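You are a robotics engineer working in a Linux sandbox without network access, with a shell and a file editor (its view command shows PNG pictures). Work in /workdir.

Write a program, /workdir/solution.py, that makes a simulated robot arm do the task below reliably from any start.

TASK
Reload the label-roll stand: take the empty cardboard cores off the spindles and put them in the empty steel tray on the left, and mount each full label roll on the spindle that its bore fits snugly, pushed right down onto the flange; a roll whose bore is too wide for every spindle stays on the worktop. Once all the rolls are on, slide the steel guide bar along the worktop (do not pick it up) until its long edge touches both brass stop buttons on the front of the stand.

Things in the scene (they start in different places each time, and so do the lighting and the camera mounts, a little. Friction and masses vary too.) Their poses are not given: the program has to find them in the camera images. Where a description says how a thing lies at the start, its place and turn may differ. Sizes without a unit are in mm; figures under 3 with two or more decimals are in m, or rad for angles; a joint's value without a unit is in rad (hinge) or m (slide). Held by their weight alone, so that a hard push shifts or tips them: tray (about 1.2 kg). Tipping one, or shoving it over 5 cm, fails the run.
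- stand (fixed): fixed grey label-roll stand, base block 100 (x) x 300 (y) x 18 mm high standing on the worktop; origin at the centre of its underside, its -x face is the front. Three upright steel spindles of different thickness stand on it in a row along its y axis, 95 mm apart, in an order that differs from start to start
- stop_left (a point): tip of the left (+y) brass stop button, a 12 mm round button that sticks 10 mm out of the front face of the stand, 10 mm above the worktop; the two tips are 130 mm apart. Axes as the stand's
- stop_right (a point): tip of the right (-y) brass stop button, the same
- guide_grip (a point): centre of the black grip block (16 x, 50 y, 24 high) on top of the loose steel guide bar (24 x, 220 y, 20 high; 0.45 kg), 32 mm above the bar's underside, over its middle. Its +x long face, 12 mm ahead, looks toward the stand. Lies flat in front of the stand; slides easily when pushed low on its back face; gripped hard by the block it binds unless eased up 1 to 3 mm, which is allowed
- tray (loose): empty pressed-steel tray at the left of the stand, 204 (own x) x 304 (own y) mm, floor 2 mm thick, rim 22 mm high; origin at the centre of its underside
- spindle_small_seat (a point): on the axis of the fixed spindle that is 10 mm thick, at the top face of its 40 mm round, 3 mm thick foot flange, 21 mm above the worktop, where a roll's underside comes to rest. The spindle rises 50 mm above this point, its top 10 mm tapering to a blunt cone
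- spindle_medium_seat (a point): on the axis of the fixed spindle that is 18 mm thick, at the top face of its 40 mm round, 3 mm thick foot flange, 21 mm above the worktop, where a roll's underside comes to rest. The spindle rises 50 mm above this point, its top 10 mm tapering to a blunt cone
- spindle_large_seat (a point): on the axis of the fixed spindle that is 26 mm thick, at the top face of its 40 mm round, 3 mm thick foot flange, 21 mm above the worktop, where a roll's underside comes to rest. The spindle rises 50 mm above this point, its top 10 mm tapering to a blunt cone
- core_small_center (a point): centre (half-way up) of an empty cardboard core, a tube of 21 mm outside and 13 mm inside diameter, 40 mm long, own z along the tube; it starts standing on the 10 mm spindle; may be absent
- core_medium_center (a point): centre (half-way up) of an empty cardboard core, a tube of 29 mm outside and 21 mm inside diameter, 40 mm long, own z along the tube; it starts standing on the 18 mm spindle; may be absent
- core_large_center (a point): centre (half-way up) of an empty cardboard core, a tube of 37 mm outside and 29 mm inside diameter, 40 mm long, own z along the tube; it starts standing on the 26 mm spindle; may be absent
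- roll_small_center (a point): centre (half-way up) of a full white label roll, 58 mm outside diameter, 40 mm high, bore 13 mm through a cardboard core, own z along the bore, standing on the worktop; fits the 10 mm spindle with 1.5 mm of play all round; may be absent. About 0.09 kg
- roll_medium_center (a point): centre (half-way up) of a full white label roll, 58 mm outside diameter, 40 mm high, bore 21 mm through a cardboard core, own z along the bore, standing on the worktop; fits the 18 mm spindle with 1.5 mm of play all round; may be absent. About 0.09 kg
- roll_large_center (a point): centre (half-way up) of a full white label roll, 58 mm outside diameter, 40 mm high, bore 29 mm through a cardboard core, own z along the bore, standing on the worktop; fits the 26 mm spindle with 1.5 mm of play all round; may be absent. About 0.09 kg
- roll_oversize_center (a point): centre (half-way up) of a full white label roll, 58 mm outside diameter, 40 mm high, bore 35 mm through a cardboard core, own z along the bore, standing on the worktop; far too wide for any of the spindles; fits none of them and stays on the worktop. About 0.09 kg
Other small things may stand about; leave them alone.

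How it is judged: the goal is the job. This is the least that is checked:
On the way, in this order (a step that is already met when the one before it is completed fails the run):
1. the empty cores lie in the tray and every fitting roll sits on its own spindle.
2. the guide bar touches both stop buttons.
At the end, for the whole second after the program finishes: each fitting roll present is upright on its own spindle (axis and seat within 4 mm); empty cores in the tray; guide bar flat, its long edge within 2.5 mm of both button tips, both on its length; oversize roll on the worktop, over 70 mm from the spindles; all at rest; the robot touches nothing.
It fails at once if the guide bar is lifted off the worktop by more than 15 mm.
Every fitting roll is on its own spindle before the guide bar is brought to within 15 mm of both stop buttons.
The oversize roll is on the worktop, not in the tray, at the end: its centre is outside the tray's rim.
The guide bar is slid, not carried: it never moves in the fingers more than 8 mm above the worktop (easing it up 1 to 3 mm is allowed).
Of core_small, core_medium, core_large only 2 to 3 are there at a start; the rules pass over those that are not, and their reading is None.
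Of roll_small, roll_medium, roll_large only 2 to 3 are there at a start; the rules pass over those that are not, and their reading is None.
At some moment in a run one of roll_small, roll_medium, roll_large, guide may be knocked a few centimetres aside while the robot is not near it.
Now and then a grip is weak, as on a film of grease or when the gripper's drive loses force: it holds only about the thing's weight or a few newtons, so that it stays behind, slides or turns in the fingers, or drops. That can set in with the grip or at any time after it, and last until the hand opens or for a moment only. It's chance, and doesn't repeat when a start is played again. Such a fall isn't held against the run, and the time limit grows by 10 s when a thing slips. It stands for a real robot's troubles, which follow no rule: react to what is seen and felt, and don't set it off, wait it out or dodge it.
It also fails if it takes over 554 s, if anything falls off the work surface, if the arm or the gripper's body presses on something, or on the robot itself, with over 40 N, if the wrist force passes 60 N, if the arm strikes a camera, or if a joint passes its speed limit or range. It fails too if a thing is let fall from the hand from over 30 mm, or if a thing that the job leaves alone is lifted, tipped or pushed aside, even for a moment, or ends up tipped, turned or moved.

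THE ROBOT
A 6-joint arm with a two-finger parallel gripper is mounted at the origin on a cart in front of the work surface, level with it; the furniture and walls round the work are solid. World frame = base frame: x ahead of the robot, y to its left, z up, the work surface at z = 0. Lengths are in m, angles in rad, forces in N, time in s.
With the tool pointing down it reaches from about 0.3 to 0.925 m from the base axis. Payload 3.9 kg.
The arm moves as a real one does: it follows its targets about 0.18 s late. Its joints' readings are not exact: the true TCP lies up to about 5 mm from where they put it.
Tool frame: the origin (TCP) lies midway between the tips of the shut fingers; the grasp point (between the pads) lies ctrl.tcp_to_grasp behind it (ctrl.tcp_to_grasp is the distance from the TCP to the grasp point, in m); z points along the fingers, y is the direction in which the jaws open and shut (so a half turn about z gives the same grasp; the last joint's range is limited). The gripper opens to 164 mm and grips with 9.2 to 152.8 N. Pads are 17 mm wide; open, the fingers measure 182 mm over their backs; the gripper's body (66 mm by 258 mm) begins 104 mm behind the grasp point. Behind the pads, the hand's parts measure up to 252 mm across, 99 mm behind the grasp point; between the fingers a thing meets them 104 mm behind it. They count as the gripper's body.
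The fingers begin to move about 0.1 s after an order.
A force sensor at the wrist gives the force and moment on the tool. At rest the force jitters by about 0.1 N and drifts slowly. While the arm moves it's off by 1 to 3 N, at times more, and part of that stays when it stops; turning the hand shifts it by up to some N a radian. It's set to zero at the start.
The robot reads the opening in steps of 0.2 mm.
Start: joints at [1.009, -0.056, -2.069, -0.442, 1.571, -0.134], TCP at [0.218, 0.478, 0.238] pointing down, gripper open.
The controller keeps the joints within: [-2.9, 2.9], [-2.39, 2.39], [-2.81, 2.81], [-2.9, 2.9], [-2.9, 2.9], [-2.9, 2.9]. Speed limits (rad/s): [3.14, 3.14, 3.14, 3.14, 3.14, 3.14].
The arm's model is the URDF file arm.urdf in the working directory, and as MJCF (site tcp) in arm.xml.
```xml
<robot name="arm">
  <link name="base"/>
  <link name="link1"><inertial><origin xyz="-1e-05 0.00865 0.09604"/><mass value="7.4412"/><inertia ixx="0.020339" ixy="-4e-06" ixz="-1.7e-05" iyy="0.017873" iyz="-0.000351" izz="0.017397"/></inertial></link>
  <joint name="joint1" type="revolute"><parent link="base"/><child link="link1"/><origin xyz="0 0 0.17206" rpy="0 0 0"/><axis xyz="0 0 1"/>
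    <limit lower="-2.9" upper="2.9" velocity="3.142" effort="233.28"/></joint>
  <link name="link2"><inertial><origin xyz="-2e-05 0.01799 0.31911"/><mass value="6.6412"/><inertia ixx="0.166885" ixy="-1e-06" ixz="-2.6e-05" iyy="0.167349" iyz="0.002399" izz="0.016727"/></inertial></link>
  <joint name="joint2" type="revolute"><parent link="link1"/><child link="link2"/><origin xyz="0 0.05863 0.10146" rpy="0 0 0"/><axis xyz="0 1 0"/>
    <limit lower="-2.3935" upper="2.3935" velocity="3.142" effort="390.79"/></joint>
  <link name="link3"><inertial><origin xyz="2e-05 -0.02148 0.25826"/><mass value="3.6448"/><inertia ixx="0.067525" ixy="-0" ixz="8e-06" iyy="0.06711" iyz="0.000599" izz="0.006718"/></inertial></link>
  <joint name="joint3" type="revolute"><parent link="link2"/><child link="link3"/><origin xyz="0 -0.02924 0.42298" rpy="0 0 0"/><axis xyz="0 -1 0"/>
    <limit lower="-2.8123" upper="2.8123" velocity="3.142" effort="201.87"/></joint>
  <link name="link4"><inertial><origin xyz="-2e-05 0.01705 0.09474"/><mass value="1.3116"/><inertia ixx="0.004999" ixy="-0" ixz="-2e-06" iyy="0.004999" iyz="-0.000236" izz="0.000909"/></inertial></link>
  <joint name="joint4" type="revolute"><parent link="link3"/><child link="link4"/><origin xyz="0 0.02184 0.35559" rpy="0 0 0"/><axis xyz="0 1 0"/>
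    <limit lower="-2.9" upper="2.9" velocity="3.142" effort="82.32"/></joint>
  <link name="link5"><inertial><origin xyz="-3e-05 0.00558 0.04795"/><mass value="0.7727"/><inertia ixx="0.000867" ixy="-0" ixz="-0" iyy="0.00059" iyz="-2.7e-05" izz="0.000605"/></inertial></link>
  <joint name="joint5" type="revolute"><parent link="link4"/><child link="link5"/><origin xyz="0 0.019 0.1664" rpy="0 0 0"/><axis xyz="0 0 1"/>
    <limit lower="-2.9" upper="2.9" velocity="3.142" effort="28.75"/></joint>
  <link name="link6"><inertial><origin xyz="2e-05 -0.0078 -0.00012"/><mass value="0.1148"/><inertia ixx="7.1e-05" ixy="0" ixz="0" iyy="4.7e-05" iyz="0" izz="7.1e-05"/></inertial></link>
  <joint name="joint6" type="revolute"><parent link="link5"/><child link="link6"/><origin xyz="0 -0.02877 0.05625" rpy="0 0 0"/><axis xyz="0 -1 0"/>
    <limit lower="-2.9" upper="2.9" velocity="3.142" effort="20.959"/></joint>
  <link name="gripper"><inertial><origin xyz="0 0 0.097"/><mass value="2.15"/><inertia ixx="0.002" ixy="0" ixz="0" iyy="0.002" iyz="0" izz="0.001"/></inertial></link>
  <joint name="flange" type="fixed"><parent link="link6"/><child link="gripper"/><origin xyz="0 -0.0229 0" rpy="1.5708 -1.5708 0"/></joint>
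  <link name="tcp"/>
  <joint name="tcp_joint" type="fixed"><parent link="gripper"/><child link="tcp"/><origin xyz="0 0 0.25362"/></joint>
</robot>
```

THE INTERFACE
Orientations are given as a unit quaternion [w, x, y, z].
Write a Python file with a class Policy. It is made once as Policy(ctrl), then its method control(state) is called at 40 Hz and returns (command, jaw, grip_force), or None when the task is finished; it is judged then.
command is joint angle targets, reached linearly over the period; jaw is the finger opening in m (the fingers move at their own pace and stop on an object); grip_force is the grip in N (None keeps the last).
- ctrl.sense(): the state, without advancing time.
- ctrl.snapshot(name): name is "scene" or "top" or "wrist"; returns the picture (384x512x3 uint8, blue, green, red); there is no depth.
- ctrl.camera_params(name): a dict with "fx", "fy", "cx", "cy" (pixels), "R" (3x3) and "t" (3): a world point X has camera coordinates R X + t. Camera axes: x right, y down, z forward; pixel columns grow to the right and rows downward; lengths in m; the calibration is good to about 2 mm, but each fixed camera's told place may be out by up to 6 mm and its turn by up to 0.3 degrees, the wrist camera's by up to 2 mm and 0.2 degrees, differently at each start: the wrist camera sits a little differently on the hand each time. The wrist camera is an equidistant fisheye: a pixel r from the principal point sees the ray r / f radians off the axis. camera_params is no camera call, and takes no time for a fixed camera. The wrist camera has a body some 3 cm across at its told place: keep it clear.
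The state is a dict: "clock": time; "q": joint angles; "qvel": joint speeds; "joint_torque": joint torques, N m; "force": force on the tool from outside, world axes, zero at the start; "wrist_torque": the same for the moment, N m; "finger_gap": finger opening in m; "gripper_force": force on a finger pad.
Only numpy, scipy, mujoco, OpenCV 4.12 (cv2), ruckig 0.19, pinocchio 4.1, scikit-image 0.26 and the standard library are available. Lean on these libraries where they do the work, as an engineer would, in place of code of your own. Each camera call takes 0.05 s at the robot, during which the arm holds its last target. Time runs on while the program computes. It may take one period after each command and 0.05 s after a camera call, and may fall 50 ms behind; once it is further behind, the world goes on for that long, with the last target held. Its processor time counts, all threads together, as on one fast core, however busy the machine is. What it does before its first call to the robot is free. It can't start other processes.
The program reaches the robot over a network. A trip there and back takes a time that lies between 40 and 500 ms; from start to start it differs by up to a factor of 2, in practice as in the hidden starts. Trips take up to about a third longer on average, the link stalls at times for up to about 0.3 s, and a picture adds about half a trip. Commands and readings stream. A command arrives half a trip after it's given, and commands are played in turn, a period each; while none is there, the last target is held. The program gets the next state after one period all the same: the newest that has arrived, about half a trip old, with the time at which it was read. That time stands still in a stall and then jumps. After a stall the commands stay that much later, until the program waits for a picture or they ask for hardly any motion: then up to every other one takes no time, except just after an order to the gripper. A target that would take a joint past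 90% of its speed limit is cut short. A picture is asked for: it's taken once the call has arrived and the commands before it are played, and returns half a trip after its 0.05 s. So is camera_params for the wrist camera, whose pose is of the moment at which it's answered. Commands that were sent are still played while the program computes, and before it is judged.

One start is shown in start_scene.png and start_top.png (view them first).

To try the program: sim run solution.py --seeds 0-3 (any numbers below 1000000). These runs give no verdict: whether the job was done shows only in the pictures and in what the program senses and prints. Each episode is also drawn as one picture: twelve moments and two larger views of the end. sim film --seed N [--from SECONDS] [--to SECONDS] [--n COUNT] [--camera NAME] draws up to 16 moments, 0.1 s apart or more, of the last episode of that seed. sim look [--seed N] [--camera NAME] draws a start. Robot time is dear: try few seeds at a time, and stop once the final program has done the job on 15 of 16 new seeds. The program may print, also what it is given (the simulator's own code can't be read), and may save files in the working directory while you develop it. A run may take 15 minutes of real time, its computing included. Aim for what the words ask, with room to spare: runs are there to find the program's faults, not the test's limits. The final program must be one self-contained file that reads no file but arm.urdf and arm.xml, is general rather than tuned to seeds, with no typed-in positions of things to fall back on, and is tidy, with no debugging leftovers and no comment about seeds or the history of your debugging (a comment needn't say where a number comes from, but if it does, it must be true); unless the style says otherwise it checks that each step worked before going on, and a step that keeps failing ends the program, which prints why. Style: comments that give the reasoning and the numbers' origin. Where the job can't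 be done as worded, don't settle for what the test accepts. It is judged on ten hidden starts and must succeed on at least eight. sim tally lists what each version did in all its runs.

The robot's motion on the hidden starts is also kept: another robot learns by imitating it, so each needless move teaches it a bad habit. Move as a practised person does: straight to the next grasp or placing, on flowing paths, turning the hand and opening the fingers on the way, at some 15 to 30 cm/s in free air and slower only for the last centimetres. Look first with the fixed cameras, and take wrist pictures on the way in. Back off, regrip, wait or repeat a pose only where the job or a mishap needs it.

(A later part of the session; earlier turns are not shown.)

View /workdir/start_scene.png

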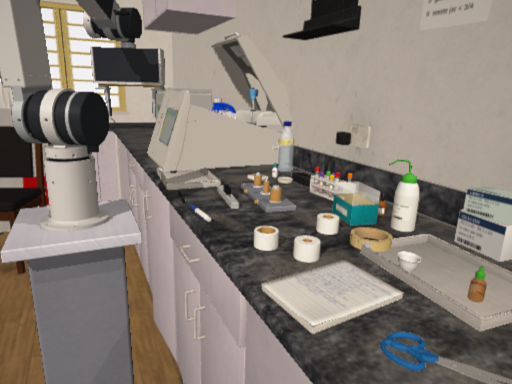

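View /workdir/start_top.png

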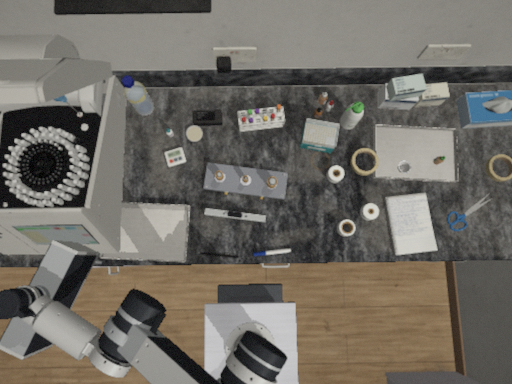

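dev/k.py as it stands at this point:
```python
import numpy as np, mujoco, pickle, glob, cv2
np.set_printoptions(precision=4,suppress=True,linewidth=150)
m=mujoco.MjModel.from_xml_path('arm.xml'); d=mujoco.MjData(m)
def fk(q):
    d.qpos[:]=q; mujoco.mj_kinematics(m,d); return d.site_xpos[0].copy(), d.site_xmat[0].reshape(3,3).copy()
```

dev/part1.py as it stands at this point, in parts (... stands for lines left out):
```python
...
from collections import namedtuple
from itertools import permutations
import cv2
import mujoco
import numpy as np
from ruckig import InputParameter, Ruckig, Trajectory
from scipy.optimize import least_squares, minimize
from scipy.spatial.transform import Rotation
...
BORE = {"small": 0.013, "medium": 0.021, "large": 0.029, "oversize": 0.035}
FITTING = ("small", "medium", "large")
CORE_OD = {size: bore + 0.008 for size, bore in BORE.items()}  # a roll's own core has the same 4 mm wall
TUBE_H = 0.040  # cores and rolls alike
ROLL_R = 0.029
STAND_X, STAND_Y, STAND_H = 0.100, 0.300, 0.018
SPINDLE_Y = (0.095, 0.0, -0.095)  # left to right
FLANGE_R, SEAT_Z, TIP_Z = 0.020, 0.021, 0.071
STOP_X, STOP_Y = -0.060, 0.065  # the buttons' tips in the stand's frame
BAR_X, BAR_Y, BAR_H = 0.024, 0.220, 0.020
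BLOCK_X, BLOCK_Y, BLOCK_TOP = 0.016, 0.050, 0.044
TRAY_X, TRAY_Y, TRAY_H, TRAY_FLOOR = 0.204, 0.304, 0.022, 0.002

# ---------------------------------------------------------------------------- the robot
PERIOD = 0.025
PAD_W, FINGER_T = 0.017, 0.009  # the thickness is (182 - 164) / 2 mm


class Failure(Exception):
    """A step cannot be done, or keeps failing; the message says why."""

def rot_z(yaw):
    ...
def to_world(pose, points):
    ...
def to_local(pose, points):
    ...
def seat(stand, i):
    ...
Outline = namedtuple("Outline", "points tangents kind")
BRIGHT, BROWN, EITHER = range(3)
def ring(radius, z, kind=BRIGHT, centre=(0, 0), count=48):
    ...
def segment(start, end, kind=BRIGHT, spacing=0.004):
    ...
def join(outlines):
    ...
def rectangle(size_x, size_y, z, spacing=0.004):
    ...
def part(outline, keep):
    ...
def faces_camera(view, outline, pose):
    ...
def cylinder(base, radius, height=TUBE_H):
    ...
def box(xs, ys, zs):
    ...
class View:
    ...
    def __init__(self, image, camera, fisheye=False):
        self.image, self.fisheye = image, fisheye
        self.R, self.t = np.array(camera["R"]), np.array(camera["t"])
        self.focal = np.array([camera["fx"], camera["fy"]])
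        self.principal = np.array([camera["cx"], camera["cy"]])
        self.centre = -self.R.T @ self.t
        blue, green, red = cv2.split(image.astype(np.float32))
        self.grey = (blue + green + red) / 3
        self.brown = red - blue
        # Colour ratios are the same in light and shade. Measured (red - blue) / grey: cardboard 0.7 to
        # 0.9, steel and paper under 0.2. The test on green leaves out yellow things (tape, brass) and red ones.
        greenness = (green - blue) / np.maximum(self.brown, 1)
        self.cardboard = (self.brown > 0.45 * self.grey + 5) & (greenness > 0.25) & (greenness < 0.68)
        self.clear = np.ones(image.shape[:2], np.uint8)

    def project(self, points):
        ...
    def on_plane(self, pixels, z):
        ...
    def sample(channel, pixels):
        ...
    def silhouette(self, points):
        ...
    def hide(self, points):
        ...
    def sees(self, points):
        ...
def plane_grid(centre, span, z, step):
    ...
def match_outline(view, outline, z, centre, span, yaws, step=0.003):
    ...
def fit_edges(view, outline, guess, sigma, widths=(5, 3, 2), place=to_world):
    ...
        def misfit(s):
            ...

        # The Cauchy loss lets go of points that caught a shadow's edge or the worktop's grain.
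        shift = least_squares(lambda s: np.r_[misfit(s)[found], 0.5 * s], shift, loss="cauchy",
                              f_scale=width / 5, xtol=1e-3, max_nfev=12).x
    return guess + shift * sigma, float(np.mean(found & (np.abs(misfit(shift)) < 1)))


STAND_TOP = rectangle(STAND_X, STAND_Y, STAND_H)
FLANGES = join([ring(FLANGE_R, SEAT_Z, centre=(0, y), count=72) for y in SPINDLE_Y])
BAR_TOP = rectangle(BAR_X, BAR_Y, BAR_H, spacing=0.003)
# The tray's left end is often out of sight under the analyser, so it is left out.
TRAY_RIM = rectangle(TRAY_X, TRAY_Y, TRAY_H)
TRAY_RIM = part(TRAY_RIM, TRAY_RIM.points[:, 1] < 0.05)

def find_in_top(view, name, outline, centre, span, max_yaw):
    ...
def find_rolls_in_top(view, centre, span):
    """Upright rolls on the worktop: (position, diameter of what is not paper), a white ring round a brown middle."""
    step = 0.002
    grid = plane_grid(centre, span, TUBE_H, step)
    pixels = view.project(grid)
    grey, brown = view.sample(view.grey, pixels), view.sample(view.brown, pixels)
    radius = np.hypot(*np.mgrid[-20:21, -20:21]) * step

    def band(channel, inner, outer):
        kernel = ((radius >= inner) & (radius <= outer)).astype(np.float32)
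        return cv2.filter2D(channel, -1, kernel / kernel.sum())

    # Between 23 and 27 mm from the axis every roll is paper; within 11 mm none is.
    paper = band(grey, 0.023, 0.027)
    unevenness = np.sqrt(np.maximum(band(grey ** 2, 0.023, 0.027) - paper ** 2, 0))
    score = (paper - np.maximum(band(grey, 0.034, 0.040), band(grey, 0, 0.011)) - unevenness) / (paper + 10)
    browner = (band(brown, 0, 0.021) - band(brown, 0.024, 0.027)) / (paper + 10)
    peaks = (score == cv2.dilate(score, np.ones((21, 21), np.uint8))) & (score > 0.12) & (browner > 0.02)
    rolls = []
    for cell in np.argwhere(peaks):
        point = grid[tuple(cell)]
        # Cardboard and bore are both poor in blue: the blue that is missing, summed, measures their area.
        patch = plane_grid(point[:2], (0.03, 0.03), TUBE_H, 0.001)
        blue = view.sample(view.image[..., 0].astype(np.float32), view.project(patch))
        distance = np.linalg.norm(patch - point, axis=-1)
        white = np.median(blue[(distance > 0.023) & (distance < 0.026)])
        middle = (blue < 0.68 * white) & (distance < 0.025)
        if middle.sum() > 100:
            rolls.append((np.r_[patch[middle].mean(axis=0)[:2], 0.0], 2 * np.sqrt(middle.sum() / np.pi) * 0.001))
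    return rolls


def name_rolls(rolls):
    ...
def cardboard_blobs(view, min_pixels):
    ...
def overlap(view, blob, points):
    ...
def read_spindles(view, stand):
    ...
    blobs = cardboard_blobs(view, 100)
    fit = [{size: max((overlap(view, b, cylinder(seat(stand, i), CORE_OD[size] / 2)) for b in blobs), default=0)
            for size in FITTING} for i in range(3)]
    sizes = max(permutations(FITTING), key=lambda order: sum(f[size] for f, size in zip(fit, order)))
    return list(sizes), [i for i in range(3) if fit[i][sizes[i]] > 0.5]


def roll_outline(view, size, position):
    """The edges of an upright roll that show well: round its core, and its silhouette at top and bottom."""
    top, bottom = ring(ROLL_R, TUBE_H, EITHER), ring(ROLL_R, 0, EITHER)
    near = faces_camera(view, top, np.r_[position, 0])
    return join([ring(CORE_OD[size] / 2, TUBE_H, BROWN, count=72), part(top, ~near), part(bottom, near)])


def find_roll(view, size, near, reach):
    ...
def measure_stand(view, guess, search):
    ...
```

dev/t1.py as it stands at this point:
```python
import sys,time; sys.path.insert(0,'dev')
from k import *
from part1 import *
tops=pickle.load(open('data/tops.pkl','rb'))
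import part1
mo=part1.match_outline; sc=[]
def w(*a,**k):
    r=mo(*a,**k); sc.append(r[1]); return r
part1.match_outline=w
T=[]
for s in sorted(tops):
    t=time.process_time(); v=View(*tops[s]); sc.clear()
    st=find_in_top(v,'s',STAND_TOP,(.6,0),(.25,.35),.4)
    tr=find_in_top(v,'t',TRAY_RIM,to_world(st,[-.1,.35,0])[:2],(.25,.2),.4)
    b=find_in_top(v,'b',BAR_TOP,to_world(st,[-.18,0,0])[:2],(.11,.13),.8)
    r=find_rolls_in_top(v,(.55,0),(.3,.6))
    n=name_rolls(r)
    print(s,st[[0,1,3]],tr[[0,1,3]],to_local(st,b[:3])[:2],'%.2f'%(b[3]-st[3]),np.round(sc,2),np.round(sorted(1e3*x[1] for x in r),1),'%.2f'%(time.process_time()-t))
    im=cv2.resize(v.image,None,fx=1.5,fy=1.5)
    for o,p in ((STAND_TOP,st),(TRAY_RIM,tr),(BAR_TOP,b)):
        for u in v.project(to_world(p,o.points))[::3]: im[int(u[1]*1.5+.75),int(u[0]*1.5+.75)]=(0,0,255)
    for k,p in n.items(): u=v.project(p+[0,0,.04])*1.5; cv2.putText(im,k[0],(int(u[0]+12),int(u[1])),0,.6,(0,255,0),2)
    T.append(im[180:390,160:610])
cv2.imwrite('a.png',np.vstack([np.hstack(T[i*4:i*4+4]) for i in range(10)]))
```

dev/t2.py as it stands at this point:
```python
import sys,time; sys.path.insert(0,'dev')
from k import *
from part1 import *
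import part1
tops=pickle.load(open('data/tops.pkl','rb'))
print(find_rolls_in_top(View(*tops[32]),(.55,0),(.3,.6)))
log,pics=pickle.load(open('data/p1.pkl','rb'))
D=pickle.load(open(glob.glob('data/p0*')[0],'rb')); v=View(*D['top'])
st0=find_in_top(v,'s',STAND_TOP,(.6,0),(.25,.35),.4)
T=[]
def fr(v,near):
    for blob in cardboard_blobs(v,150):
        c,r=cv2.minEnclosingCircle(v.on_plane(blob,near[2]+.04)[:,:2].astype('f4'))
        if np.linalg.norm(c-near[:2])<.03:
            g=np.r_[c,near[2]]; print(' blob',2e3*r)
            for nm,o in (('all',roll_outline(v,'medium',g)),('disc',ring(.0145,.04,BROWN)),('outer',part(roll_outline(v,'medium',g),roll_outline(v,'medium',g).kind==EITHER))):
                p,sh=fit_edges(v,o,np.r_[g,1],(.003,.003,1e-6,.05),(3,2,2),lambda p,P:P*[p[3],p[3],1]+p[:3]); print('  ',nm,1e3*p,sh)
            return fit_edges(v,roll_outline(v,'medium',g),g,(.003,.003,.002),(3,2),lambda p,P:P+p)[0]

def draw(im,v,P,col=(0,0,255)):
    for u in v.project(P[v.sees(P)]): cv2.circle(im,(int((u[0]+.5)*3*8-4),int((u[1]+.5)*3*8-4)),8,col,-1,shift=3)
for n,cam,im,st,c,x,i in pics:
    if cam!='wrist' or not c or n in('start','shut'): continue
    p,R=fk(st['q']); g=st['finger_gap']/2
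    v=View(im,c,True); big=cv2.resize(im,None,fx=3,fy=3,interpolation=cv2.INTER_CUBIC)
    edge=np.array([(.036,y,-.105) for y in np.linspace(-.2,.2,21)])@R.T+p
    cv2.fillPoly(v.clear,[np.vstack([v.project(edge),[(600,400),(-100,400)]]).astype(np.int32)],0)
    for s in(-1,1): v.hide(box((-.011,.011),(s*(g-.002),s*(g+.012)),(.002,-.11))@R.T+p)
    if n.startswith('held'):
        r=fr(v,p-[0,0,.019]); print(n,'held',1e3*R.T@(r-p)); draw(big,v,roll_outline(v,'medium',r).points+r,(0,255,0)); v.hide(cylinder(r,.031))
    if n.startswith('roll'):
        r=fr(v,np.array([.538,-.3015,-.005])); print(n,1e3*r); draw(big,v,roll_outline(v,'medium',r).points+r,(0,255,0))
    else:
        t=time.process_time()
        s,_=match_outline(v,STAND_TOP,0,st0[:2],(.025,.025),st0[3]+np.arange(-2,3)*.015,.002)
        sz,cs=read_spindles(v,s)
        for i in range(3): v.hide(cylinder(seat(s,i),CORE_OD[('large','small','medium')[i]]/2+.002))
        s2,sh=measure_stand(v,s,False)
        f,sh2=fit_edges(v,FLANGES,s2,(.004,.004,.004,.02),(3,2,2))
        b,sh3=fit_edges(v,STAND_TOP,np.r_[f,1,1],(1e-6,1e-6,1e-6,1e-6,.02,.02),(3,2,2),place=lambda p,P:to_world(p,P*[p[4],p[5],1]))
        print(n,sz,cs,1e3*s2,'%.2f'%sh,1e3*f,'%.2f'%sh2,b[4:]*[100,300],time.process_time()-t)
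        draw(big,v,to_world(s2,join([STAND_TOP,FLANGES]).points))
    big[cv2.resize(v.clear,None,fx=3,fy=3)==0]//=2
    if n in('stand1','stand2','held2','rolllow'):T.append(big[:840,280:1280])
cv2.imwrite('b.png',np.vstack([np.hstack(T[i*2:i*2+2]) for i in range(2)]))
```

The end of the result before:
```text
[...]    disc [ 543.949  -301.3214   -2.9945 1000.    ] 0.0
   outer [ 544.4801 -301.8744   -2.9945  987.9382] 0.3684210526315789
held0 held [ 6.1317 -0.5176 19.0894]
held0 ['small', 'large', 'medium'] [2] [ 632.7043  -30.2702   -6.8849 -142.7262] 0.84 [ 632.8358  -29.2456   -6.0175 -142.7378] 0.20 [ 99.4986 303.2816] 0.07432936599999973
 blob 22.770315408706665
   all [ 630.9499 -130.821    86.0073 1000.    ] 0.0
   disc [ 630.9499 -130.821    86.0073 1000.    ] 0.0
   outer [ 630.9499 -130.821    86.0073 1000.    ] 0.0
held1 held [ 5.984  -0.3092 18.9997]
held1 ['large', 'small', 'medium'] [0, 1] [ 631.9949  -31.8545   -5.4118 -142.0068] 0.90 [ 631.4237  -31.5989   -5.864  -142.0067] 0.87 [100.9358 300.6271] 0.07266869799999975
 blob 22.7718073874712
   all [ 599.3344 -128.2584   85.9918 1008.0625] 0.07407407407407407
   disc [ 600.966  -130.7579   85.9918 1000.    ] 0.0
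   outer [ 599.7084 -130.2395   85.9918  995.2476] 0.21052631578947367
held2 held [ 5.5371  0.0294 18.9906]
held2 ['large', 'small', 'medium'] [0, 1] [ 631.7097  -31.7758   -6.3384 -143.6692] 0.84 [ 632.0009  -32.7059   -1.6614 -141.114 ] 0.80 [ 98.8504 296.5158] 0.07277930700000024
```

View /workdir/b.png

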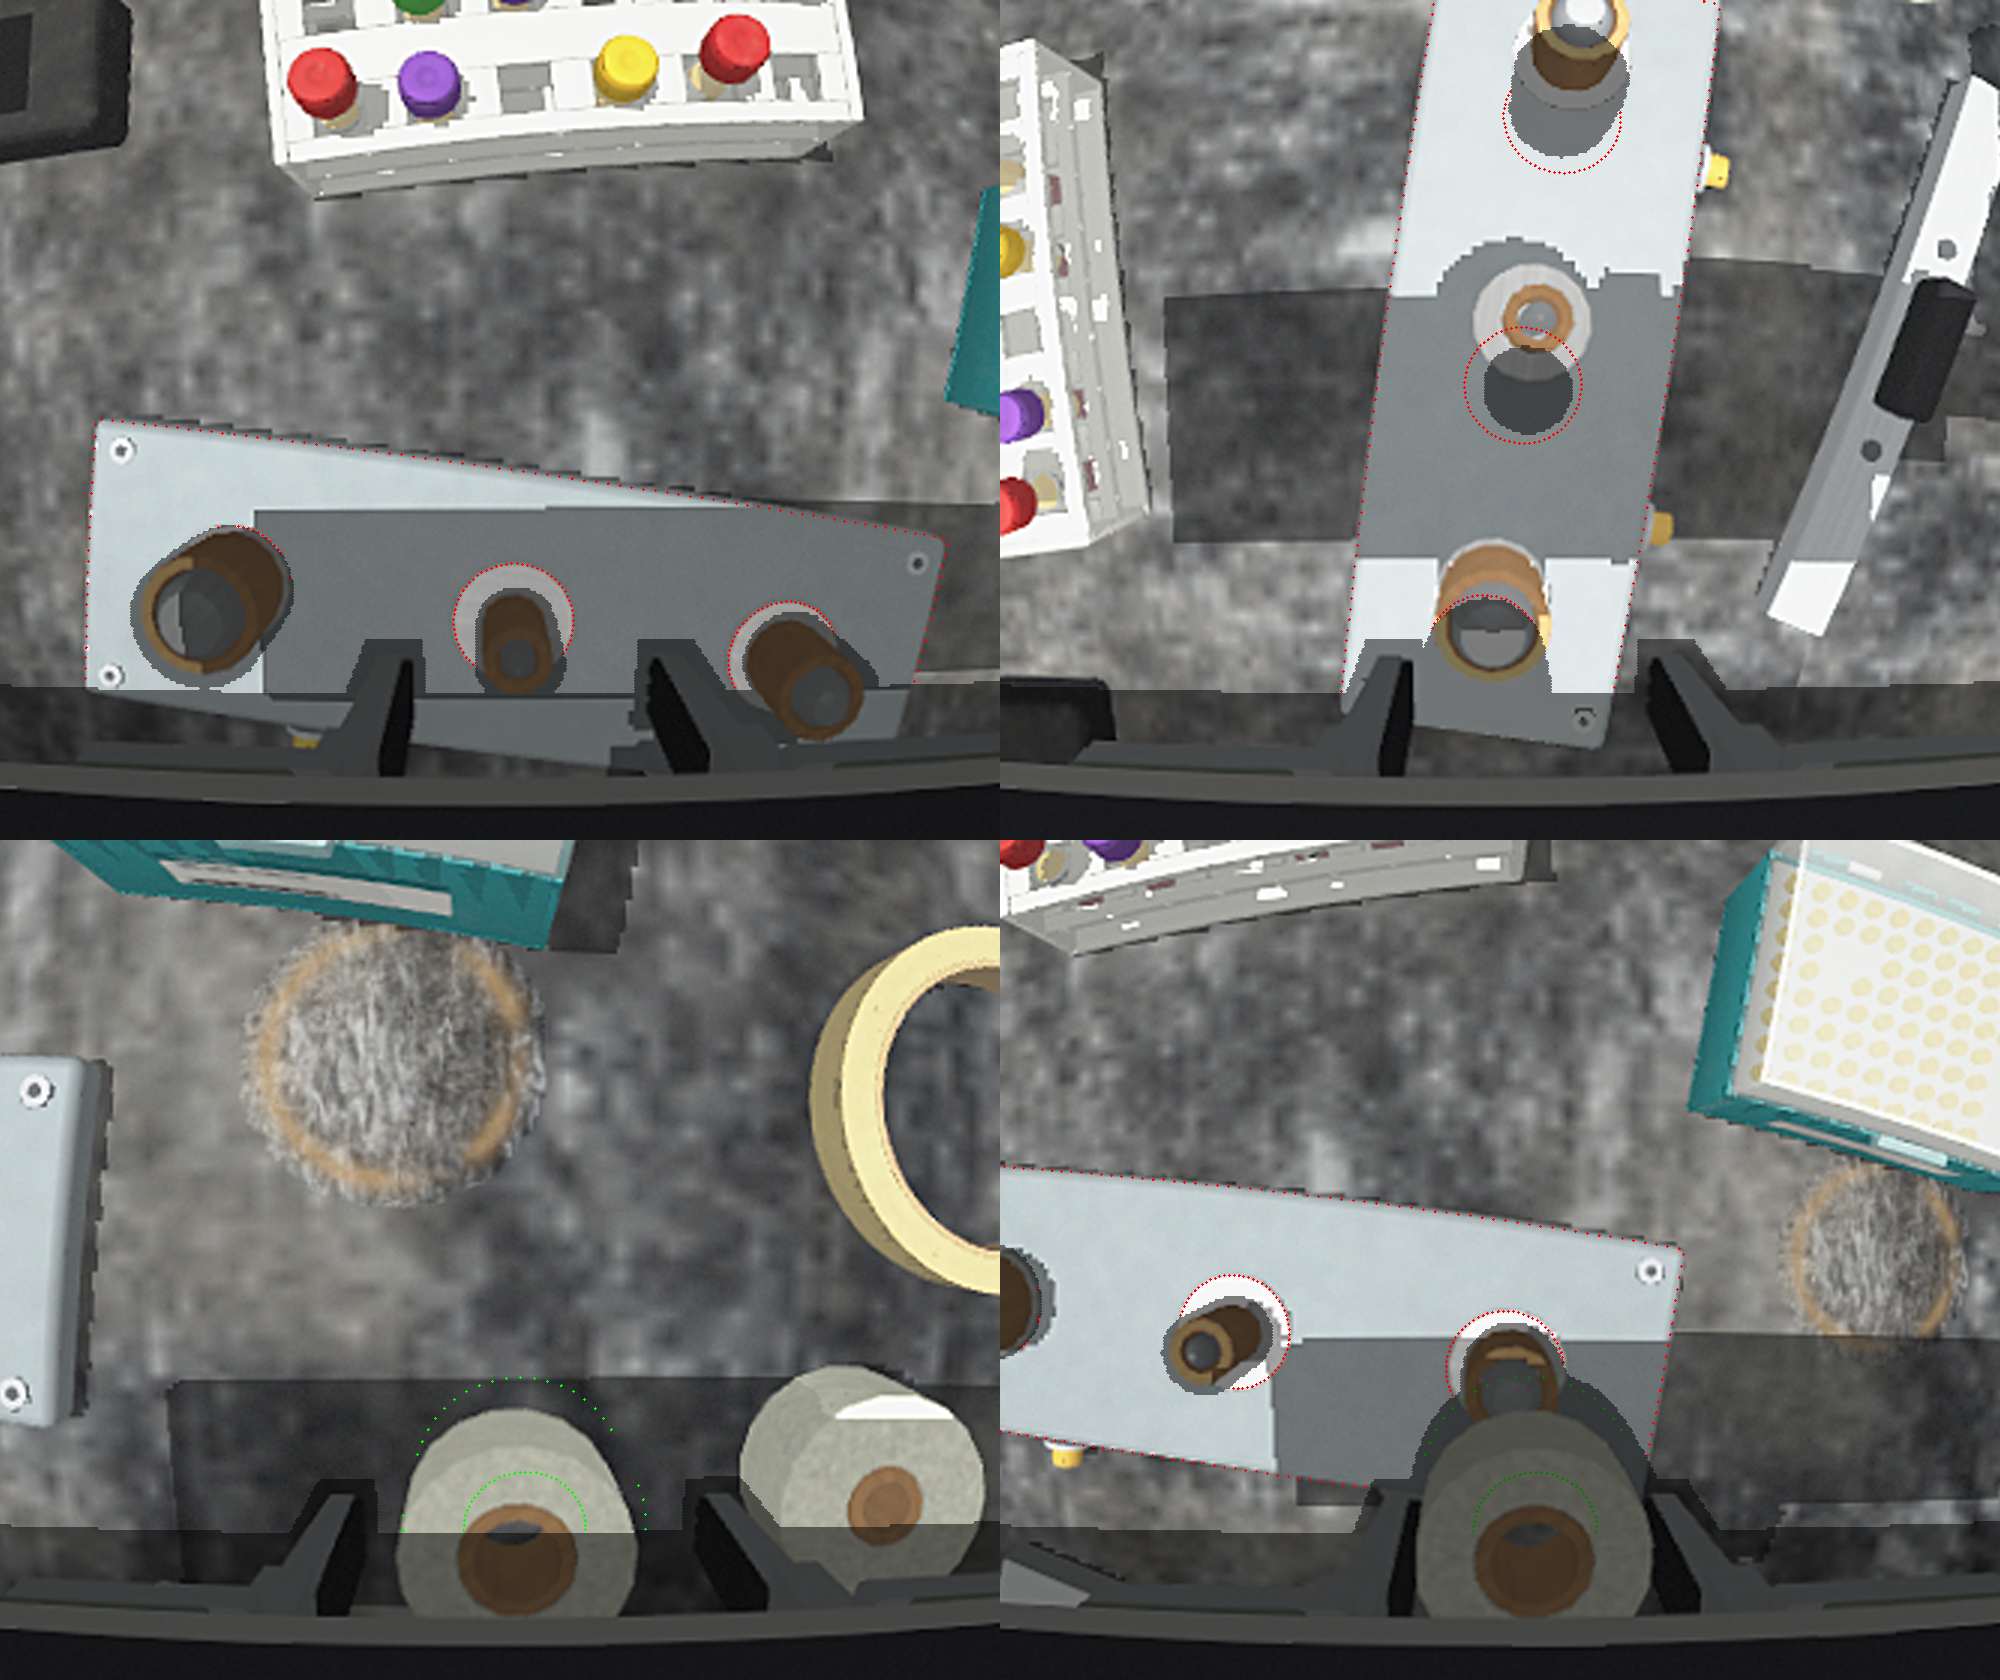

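```bash
cd /workdir; python3 - <<'E'
s=open('dev/part1.py').read()
s=s[:s.index("def roll_outline")]
s=s.replace("STAND_TOP = rectangle(STAND_X, STAND_Y, STAND_H)","STAND_TOP = rectangle(STAND_X - 0.001, STAND_Y - 0.001, STAND_H)  # its edges are rounded, so it looks 1 mm smaller")
s=s.replace("""        self.brown = red - blue
""","""        self.brown = red - blue
        self.redness = red - green
""")
s=s.replace("""    browner = (band(brown, 0, 0.021) - band(brown, 0.024, 0.027)) / (paper + 10)""","""    redder = (band(redness, 0, 0.021) - band(redness, 0.024, 0.027)) / (paper + 10)""")
s=s.replace("grey, brown = view.sample(view.grey, pixels), view.sample(view.brown, pixels)","grey, redness = view.sample(view.grey, pixels), view.sample(view.redness, pixels)")
s=s.replace("(browner > 0.02)","(redder > 0.01)")
s=s.replace("""        # Cardboard and bore are both poor in blue: the blue that is missing, summed, measures their area.
""","""        # Cardboard and bore are both poor in blue. Blur makes their area measure 3 mm too small across.
""").replace("2 * np.sqrt(middle.sum() / np.pi) * 0.001))","2 * np.sqrt(middle.sum() / np.pi) * 0.001 + 0.003))")
s=s.replace("(position, diameter of what is not paper)","(position, core diameter)")
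s+='''def find_clutter(view, rolls):
    """Points (x, y) of the worktop that are taken by something other than a roll: it is pale or coloured there."""
    grid = plane_grid(*BENCH, 0.02, 0.004)
    pixels = view.project(grid)
    grey, brown = view.sample(view.grey, pixels), view.sample(view.brown, pixels)
    taken = (grey > 2 * np.median(grey)) | (np.abs(brown - np.median(brown)) > 0.3 * grey + 10)
    points = grid[cv2.morphologyEx(taken.astype(np.uint8), cv2.MORPH_OPEN, np.ones((2, 2), np.uint8)) > 0][:, :2]
    for roll in rolls:
        points = points[np.linalg.norm(points - roll[:2], axis=1) > ROLL_R + 0.012]
    return points


def roll_outline(view, size, position):
    """The edges of an upright roll that show well: round its core, and its silhouette at top and bottom."""
    top, bottom = ring(ROLL_R - FACET, TUBE_H, EITHER), ring(ROLL_R - FACET, 0, EITHER)
    near = faces_camera(view, top, np.r_[position, 0])
    return join([ring(CORE_OD[size] / 2 - FACET, TUBE_H, BROWN, count=72), part(top, ~near), part(bottom, near)])


def shifted(offset, points):
    return points + offset


def find_roll(view, size, near, reach, sigma_z=1e-5):
    """The upright roll of this size within reach of a position and at about its height; None if there is none."""
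    best, best_share = None, 0.6
    for blob in cardboard_blobs(view, 150):
        centre, radius = cv2.minEnclosingCircle(view.on_plane(blob, near[2] + TUBE_H)[:, :2].astype(np.float32))
        # Large and oversize cores differ by 6 mm, so 3 mm either way tells the sizes apart.
        if abs(2 * radius - CORE_OD[size]) < 0.003 and np.linalg.norm(centre - near[:2]) < reach:
            guess = np.r_[centre, near[2]]
            position, share = fit_edges(view, roll_outline(view, size, guess), guess, (0.003, 0.003, sigma_z),
                                        widths=(3, 2), place=shifted)
            if share > best_share:
                best, best_share = position, share
    return best


def measure_held_roll(view, size, expected, jaw_axis):
    """Where the underside of the roll in the fingers is, and how far it has turned about the jaws' axis."""
    def place(p, points):
        return Rotation.from_rotvec(jaw_axis * p[3]).apply(points) + p[:3]

    # A roll that has slid down looks smaller, so start from several heights and keep the best fit.
    best, best_share = None, 0.55
    for drop in (0.0, 0.012, -0.012):
        for blob in cardboard_blobs(view, 100):
            top = expected[2] + TUBE_H - drop
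            centre, _ = cv2.minEnclosingCircle(view.on_plane(blob, top)[:, :2].astype(np.float32))
            if np.linalg.norm(centre - expected[:2]) < 0.02:
                guess = np.r_[centre, top - TUBE_H, 0]
                fit, share = fit_edges(view, roll_outline(view, size, guess[:3]), guess, (0.004, 0.002, 0.006, 0.1),
                                       widths=(6, 4, 2), place=place)
                if share > best_share:
                    best, best_share = fit, share
        if best_share > 0.8:
            break
    if best is None:
        return None, None
    # Height from apparent size is good to about 2 mm; the grasp tells it better if the roll has not moved since.
    if abs(best[2] - expected[2]) < 0.004 and abs(best[3]) < 0.06:
        still = find_roll(view, size, expected, 0.02)
        if still is not None:
            return still, 0.0
    return best[:3], best[3]


def measure_stand(view, guess):
    """The stand's pose, its height too: the row of flanges and the 300 mm base give the scale."""
    pose, share = fit_edges(view, join([STAND_TOP, FLANGES]), guess, (0.004, 0.004, 0.004, 0.02), widths=(7, 4, 2, 2))
    if share < 0.45:
        raise Failure(f"the stand is not recognised in the wrist picture (only {share:.0%} of its edges found)")
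    return pose


def measure_bar(view, guess, search):
    """The guide bar's pose; None if it is not near the guess."""
    if search:  # wide enough for a knock of a few centimetres
        guess, score = match_outline(view, BAR_TOP, guess[2], guess[:2], (0.08, 0.08), guess[3] + np.arange(-0.8, 0.81, 0.04))
    view.hide(to_world(guess, box((-0.01, 0.01), (-0.028, 0.028), (BAR_H, BLOCK_TOP))))
    # Where the camera sees a side of the bar, top and bottom edge are easily mistaken for each other.
    outline = part(BAR_TOP, ~faces_camera(view, BAR_TOP, guess))
    pose, share = fit_edges(view, outline, guess, (0.004, 0.008, 1e-5, 0.04), widths=(7, 4, 2))
    return pose if share > 0.5 else None


# ============================================================================ moving
# A hand pose is (x, y, z, yaw, tilt) of the TCP. At yaw 0 the jaws open along y and the camera is on the
# +x side; tilt leans the hand about the jaws' axis. A leg is a straight move to a goal. The next leg sets
# in while `blend` metres are still to go, which rounds the corner; `jaw` is ordered as the leg begins.
Leg = namedtuple("Leg", "goal speed blend jaw", defaults=(0.0, None))
FAST, NEAR, SLOW = 0.28, 0.12, 0.03  # m/s: in free air, among things, into a contact
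ACCELERATION, JERK = 0.7, 4.0  # gentle enough for the lagging arm to keep within about 1 mm of its path
TURN_RADIUS = 0.2  # a turn of the hand counts as a path at this radius: 1.4 rad/s at most
SETTLE = 0.35  # s for the arm, which follows 0.18 s late, to come to rest before a picture
GRIP = 14.0  # N: ample for 0.09 kg, yet a roll that jams slides in the pads far below the 60 N wrist limit


def hand_pose(point, yaw, tilt=0.0):
    return np.r_[point[:3], yaw, tilt]


def at_height(pose, z):
    return np.r_[pose[:2], z, pose[3:]]


def tool_axes(pose):
    return rot_z(pose[3]) @ Rotation.from_rotvec([0, pose[4], 0]).as_matrix() @ np.diag([1, -1, -1])


def progress(length, speed):
    """Share of a rest-to-rest move that is done after each period."""
    request, trajectory = InputParameter(1), Trajectory(1)
    request.current_position, request.target_position = [0.0], [length]
    request.max_velocity, request.max_acceleration, request.max_jerk = [speed], [ACCELERATION], [JERK]
    Ruckig(1).calculate(request, trajectory)
    times = np.arange(1, int(trajectory.duration / PERIOD) + 2) * PERIOD
    return np.array([trajectory.at_time(min(t, trajectory.duration))[0][0] for t in times]) / length


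def plan(start, legs):
    """The hand's pose after each period, and the jaw orders by period. Overlapping legs simply add."""
    pieces, orders, tick, previous = [], {}, 0, start
    for leg in legs:
        if leg.jaw is not None:
            orders[tick] = leg.jaw
        step = leg.goal - previous
        length = max(np.linalg.norm(step[:3]), TURN_RADIUS * np.linalg.norm(step[3:]), 1e-6)
        share = progress(length, leg.speed)
        pieces.append((tick, np.diff(share, prepend=0)[:, None] * step))
        tick += int(np.argmax((1 - share) * length <= leg.blend + 1e-9))
        previous = leg.goal
    steps = np.zeros((max(t + len(piece) for t, piece in pieces), len(start)))
    for t, piece in pieces:
        steps[t:t + len(piece)] += piece
    return start + np.cumsum(steps, axis=0), orders


class Dropped(Exception):
    """The fingers have closed on nothing."""


class Robot:
    """The arm, its gripper and its cameras. Methods that take time are generators that yield once a period."""

    def __init__(self, ctrl):
        self.ctrl = ctrl
        self.model = mujoco.MjModel.from_xml_path("arm.xml")
        self.data = mujoco.MjData(self.model)
        self.state = ctrl.sense()
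        self.q = np.array(self.state["q"])
        self.jaw = self.state["finger_gap"]
        self.held_width = None
        tcp, axes = self.fk(self.q)
        self.pose = hand_pose(tcp, np.arctan2(axes[1, 0], axes[0, 0]))
        # The wrist camera's told pose follows the joint readings, so its mount need be asked for only once.
        self.lens = ctrl.camera_params("wrist")
        self.mount_R = self.lens["R"] @ axes
        self.mount_at = axes.T @ (-self.lens["R"].T @ self.lens["t"] - tcp)
        self.top_camera = ctrl.camera_params("top")

    def fk(self, q):
        self.data.qpos[:] = q
        mujoco.mj_kinematics(self.model, self.data)
        site = self.data.site("tcp")
        return site.xpos.copy(), site.xmat.reshape(3, 3).copy()

    def joint_targets(self):
        """Newton steps from the last targets; the pose moves a few mm a period, so three are plenty."""
        wanted, jacobian = tool_axes(self.pose), np.zeros((6, 6))
        for _ in range(3):
            tcp, axes = self.fk(self.q)
            mujoco.mj_comPos(self.model, self.data)
            mujoco.mj_jacSite(self.model, self.data, jacobian[:3], jacobian[3:], self.model.site("tcp").id)
            error = np.r_[self.pose[:3] - tcp, Rotation.from_matrix(wanted @ axes.T).as_rotvec()]
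            self.q = self.q + np.linalg.solve(jacobian, error)
        return self.q

    @property
    def tcp(self):
        return self.fk(self.state["q"])[0]

    def wait(self, seconds):
        for _ in range(round(seconds / PERIOD)):
            yield

    def arrive(self):
        """Wait until the readings, which lag, show the hand at its target."""
        for _ in range(round(3 / PERIOD)):
            if np.linalg.norm(self.tcp - self.pose[:3]) < 0.0007:
                return
            yield

    def lost_hold(self):
        return self.held_width is not None and self.state["finger_gap"] < self.held_width - 0.005

    def follow(self, path, orders, stop_if=None):
        """Run along a path; brake on it if stop_if() comes true (returning True then) or the held thing is lost."""
        position, rate, stopping = -1.0, 1.0, False
        while rate > 0 and position < len(path) - 1:
            stopping = stopping or self.lost_hold() or bool(stop_if and stop_if())
            if stopping:
                rate -= 0.1  # to a halt in 0.25 s
            else:
                self.jaw = orders.get(int(position) + 1, self.jaw)
            position = np.clip(position + rate, 0, len(path) - 1)
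            i = int(position)
            self.pose = path[i] + (position - i) * (path[min(i + 1, len(path) - 1)] - path[i])
            yield
        if self.lost_hold():
            raise Dropped
        return stopping

    def move(self, *legs, stop_if=None):
        return (yield from self.follow(*plan(self.pose, legs), stop_if))

    def rise(self, clear_z, arc=0.03):
        """The leg that leads straight up, so that the next one begins only at clear_z."""
        if self.pose[2] >= clear_z:
            return Leg(self.pose, FAST)
        return Leg(at_height(self.pose, clear_z + arc), FAST, arc)

    def grasp(self, width):
        """Close on a thing. The order goes 12 mm past it, so the gap shows at once when it is lost."""
        self.jaw, self.held_width = width - 0.012, width
        yield from self.wait(0.35)  # 0.1 s of delay, then 16 mm at the fingers' measured 140 mm/s, with a margin

    def release(self, opening):
        yield from self.wait(0.1)  # the fingers answer sooner than the arm, which is still arriving
        self.jaw, self.held_width = opening, None
        yield from self.wait(0.2)

    def top_view(self):
        return View(self.ctrl.snapshot("top"), self.top_camera)

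    def wrist_view(self, settle=SETTLE):
        yield from self.wait(settle)
        image = self.ctrl.snapshot("wrist")
        self.state = self.ctrl.sense()
        return self.view_of(image)

    def view_of(self, image):
        """A wrist picture at the present joint readings, with the hand masked out (sizes read off such pictures)."""
        tcp, axes = self.fk(self.state["q"])
        R = self.mount_R @ axes.T
        view = View(image, dict(self.lens, R=R, t=-R @ (tcp + axes @ self.mount_at)), fisheye=True)
        body_edge = view.project(np.array([(0.034, y, -0.124) for y in np.linspace(-0.15, 0.15, 31)]) @ axes.T + tcp)
        cv2.fillPoly(view.clear, [np.vstack([body_edge, [(700, 400), (-200, 400)]]).astype(np.int32)], 0)
        inner = self.state["finger_gap"] / 2
        for side in (-1, 1):
            finger = box((-0.010, 0.010), (side * (inner - 0.001), side * (inner + FINGER_T + 0.002)), (0.002, -0.11))
            carriage = box((0.0, 0.031), (side * (inner + 0.005), side * 0.126), (-0.11, -0.124))
            view.hide(finger @ axes.T + tcp)
            view.hide(carriage @ axes.T + tcp)
        return view

    def centre_camera(self, view):
        """Correct the camera's sideways place (told to 2 mm only) from the two black pads, which are symmetric."""
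        tcp, axes = self.fk(self.state["q"])
        y = self.state["finger_gap"] / 2 + 0.001
        # Each pad's edge against its grey finger, running so that the finger is on the outline's inside.
        pads = join([segment((PAD_W / 2, y, -0.05), (PAD_W / 2, y, -0.005), spacing=0.002),
                     segment((PAD_W / 2, -y, -0.005), (PAD_W / 2, -y, -0.05), spacing=0.002)])

        def place(p, points):
            return (points + np.outer(p[0] + p[1] * np.sign(points[:, 1]), [0, 1, 0])) @ axes.T + tcp

        view.clear[:] = 1
        (offset, _), share = fit_edges(view, pads, (0, 0), (0.002, 0.001), widths=(5, 2), place=place)
        if share > 0.7:
            self.mount_at[1] -= offset
        return self.view_of(view.image)
'''
s=s.replace("""# ---------------------------------------------------------------------------- the robot
""","""FACET = 0.0003  # round things are many-sided in the pictures, and their radius measures this much less

# ---------------------------------------------------------------------------- the robot
BENCH = (0.56, 0.0), (0.26, 0.55)  # centre and half size of the area that is searched: within the arm's reach
""")
open('dev/part1.py','w').write(s)
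E
cat > dev/t3.py <<'E'
import sys,time; sys.path.insert(0,'dev')
from k import *
from part1 import *
tops=pickle.load(open('data/tops.pkl','rb'))
print([len(find_rolls_in_top(View(*tops[s]),*BENCH)) for s in sorted(tops)])
log,pics=pickle.load(open('data/p1.pkl','rb'))
class C:
    def sense(s): return pics[0][3]
    def camera_params(s,n): return pics[0][4]
r=Robot(C()); T=[]
stand=np.array([.632,-.033,-.004,-.14])
for n,cam,im,st,c,x,i in pics:
    if cam!='wrist': continue
    r.state=st; y0=r.mount_at[1]; v=r.view_of(im); r.centre_camera(v); print(n,'pads',1e3*(r.mount_at[1]-y0)); r.mount_at[1]=y0; v=r.view_of(im)
    p,R=fk(st['q'])
    if n.startswith('held'):
        e=p-[0.002,0,.020]
        a,t=measure_held_roll(v,'medium',e,R[:,1]); print('   held',1e3*R.T@(a-p),t)
        a,t=measure_held_roll(v,'medium',e+[0,0,.008],R[:,1]); print('   held',1e3*R.T@(a-p),t)
        v.hide(cylinder(a,.031))
    if n.startswith('roll'): print('   ',find_roll(v,'medium',np.array([.538,-.3,-.004]),.05)*1e3,find_roll(v,'medium',np.array([.538,-.3,-.004]),.05,.004)*1e3)
    if n in('stand0','stand1','bar','held1','held2'):
        for i in range(3): v.hide(cylinder(seat(stand,i),CORE_OD[('large','small','medium')[i]]/2+.002))
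        print('   stand',1e3*measure_stand(v,stand))
    if n in('bar','shut'): t=time.process_time(); print('   bar',1e3*measure_bar(v,np.array([.5,-.03,-.004,-.3]),True),time.process_time()-t)
    im=im.copy(); im[v.clear==0,2]=120
    if n in('stand0','held2','bar','start'):T.append(cv2.resize(im,None,fx=1.8,fy=1.8))
cv2.imwrite('a.png',np.vstack([np.hstack(T[i*2:i*2+2]) for i in range(2)]))
E
python3 dev/t3.py
```

View /workdir/a.png

```text
[4, 4, 3, 3, 3, 3, 3, 4, 3, 4, 4, 3, 4, 4, 4, 4, 4, 4, 3, 3, 4, 4, 4, 3, 3, 3, 4, 3, 3, 4, 4, 4, 3, 3, 3, 3, 3, 4, 3, 3]
start pads 0.0
imm pads 0.0
stand0 pads 0.0
   stand [ 631.8283  -33.4088   -5.9382 -142.8424]
stand1 pads 0.0
   stand [ 632.0631  -33.3035   -5.3869 -141.1632]
stand2 pads 0.0
bar pads 0.0
   stand [ 632.245   -32.5772   -5.4138 -141.5912]
   bar [ 495.7259  -29.0003   -3.9996 -361.3131] 0.1360047599999996
roll pads 0.0
    [ 535.8227 -297.2934   -4.0002] [ 535.5026 -297.3234   -4.9601]
rolllow pads 0.0
    [ 535.7204 -297.4512   -4.0001] [ 535.5586 -297.4593   -4.4639]
held0 pads 0.0
   held [-2.7975 -0.0436 20.0001] 0.0
   held [-3.5676 -0.0433 19.7915] -0.021509715342467005
held1 pads 0.0
   held [-2.6987 -0.0789 20.0002] 0.0
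   held [-3.5664 -0.0707 19.9095] -0.021632042814934662
   stand [ 632.5144  -32.3616   -4.1728 -141.1396]
held2 pads 0.0
   held [-2.7782 -0.0529 20.    ] 0.0
   held [-3.6333 -0.0581 19.88  ] -0.022822677278157816
   stand [ 632.0853  -32.3447   -4.4425 -142.9038]
shut pads -1.9301846104966496
   bar [ 495.999   -28.9327   -3.9998 -363.0211] 0.12162350499999963
```

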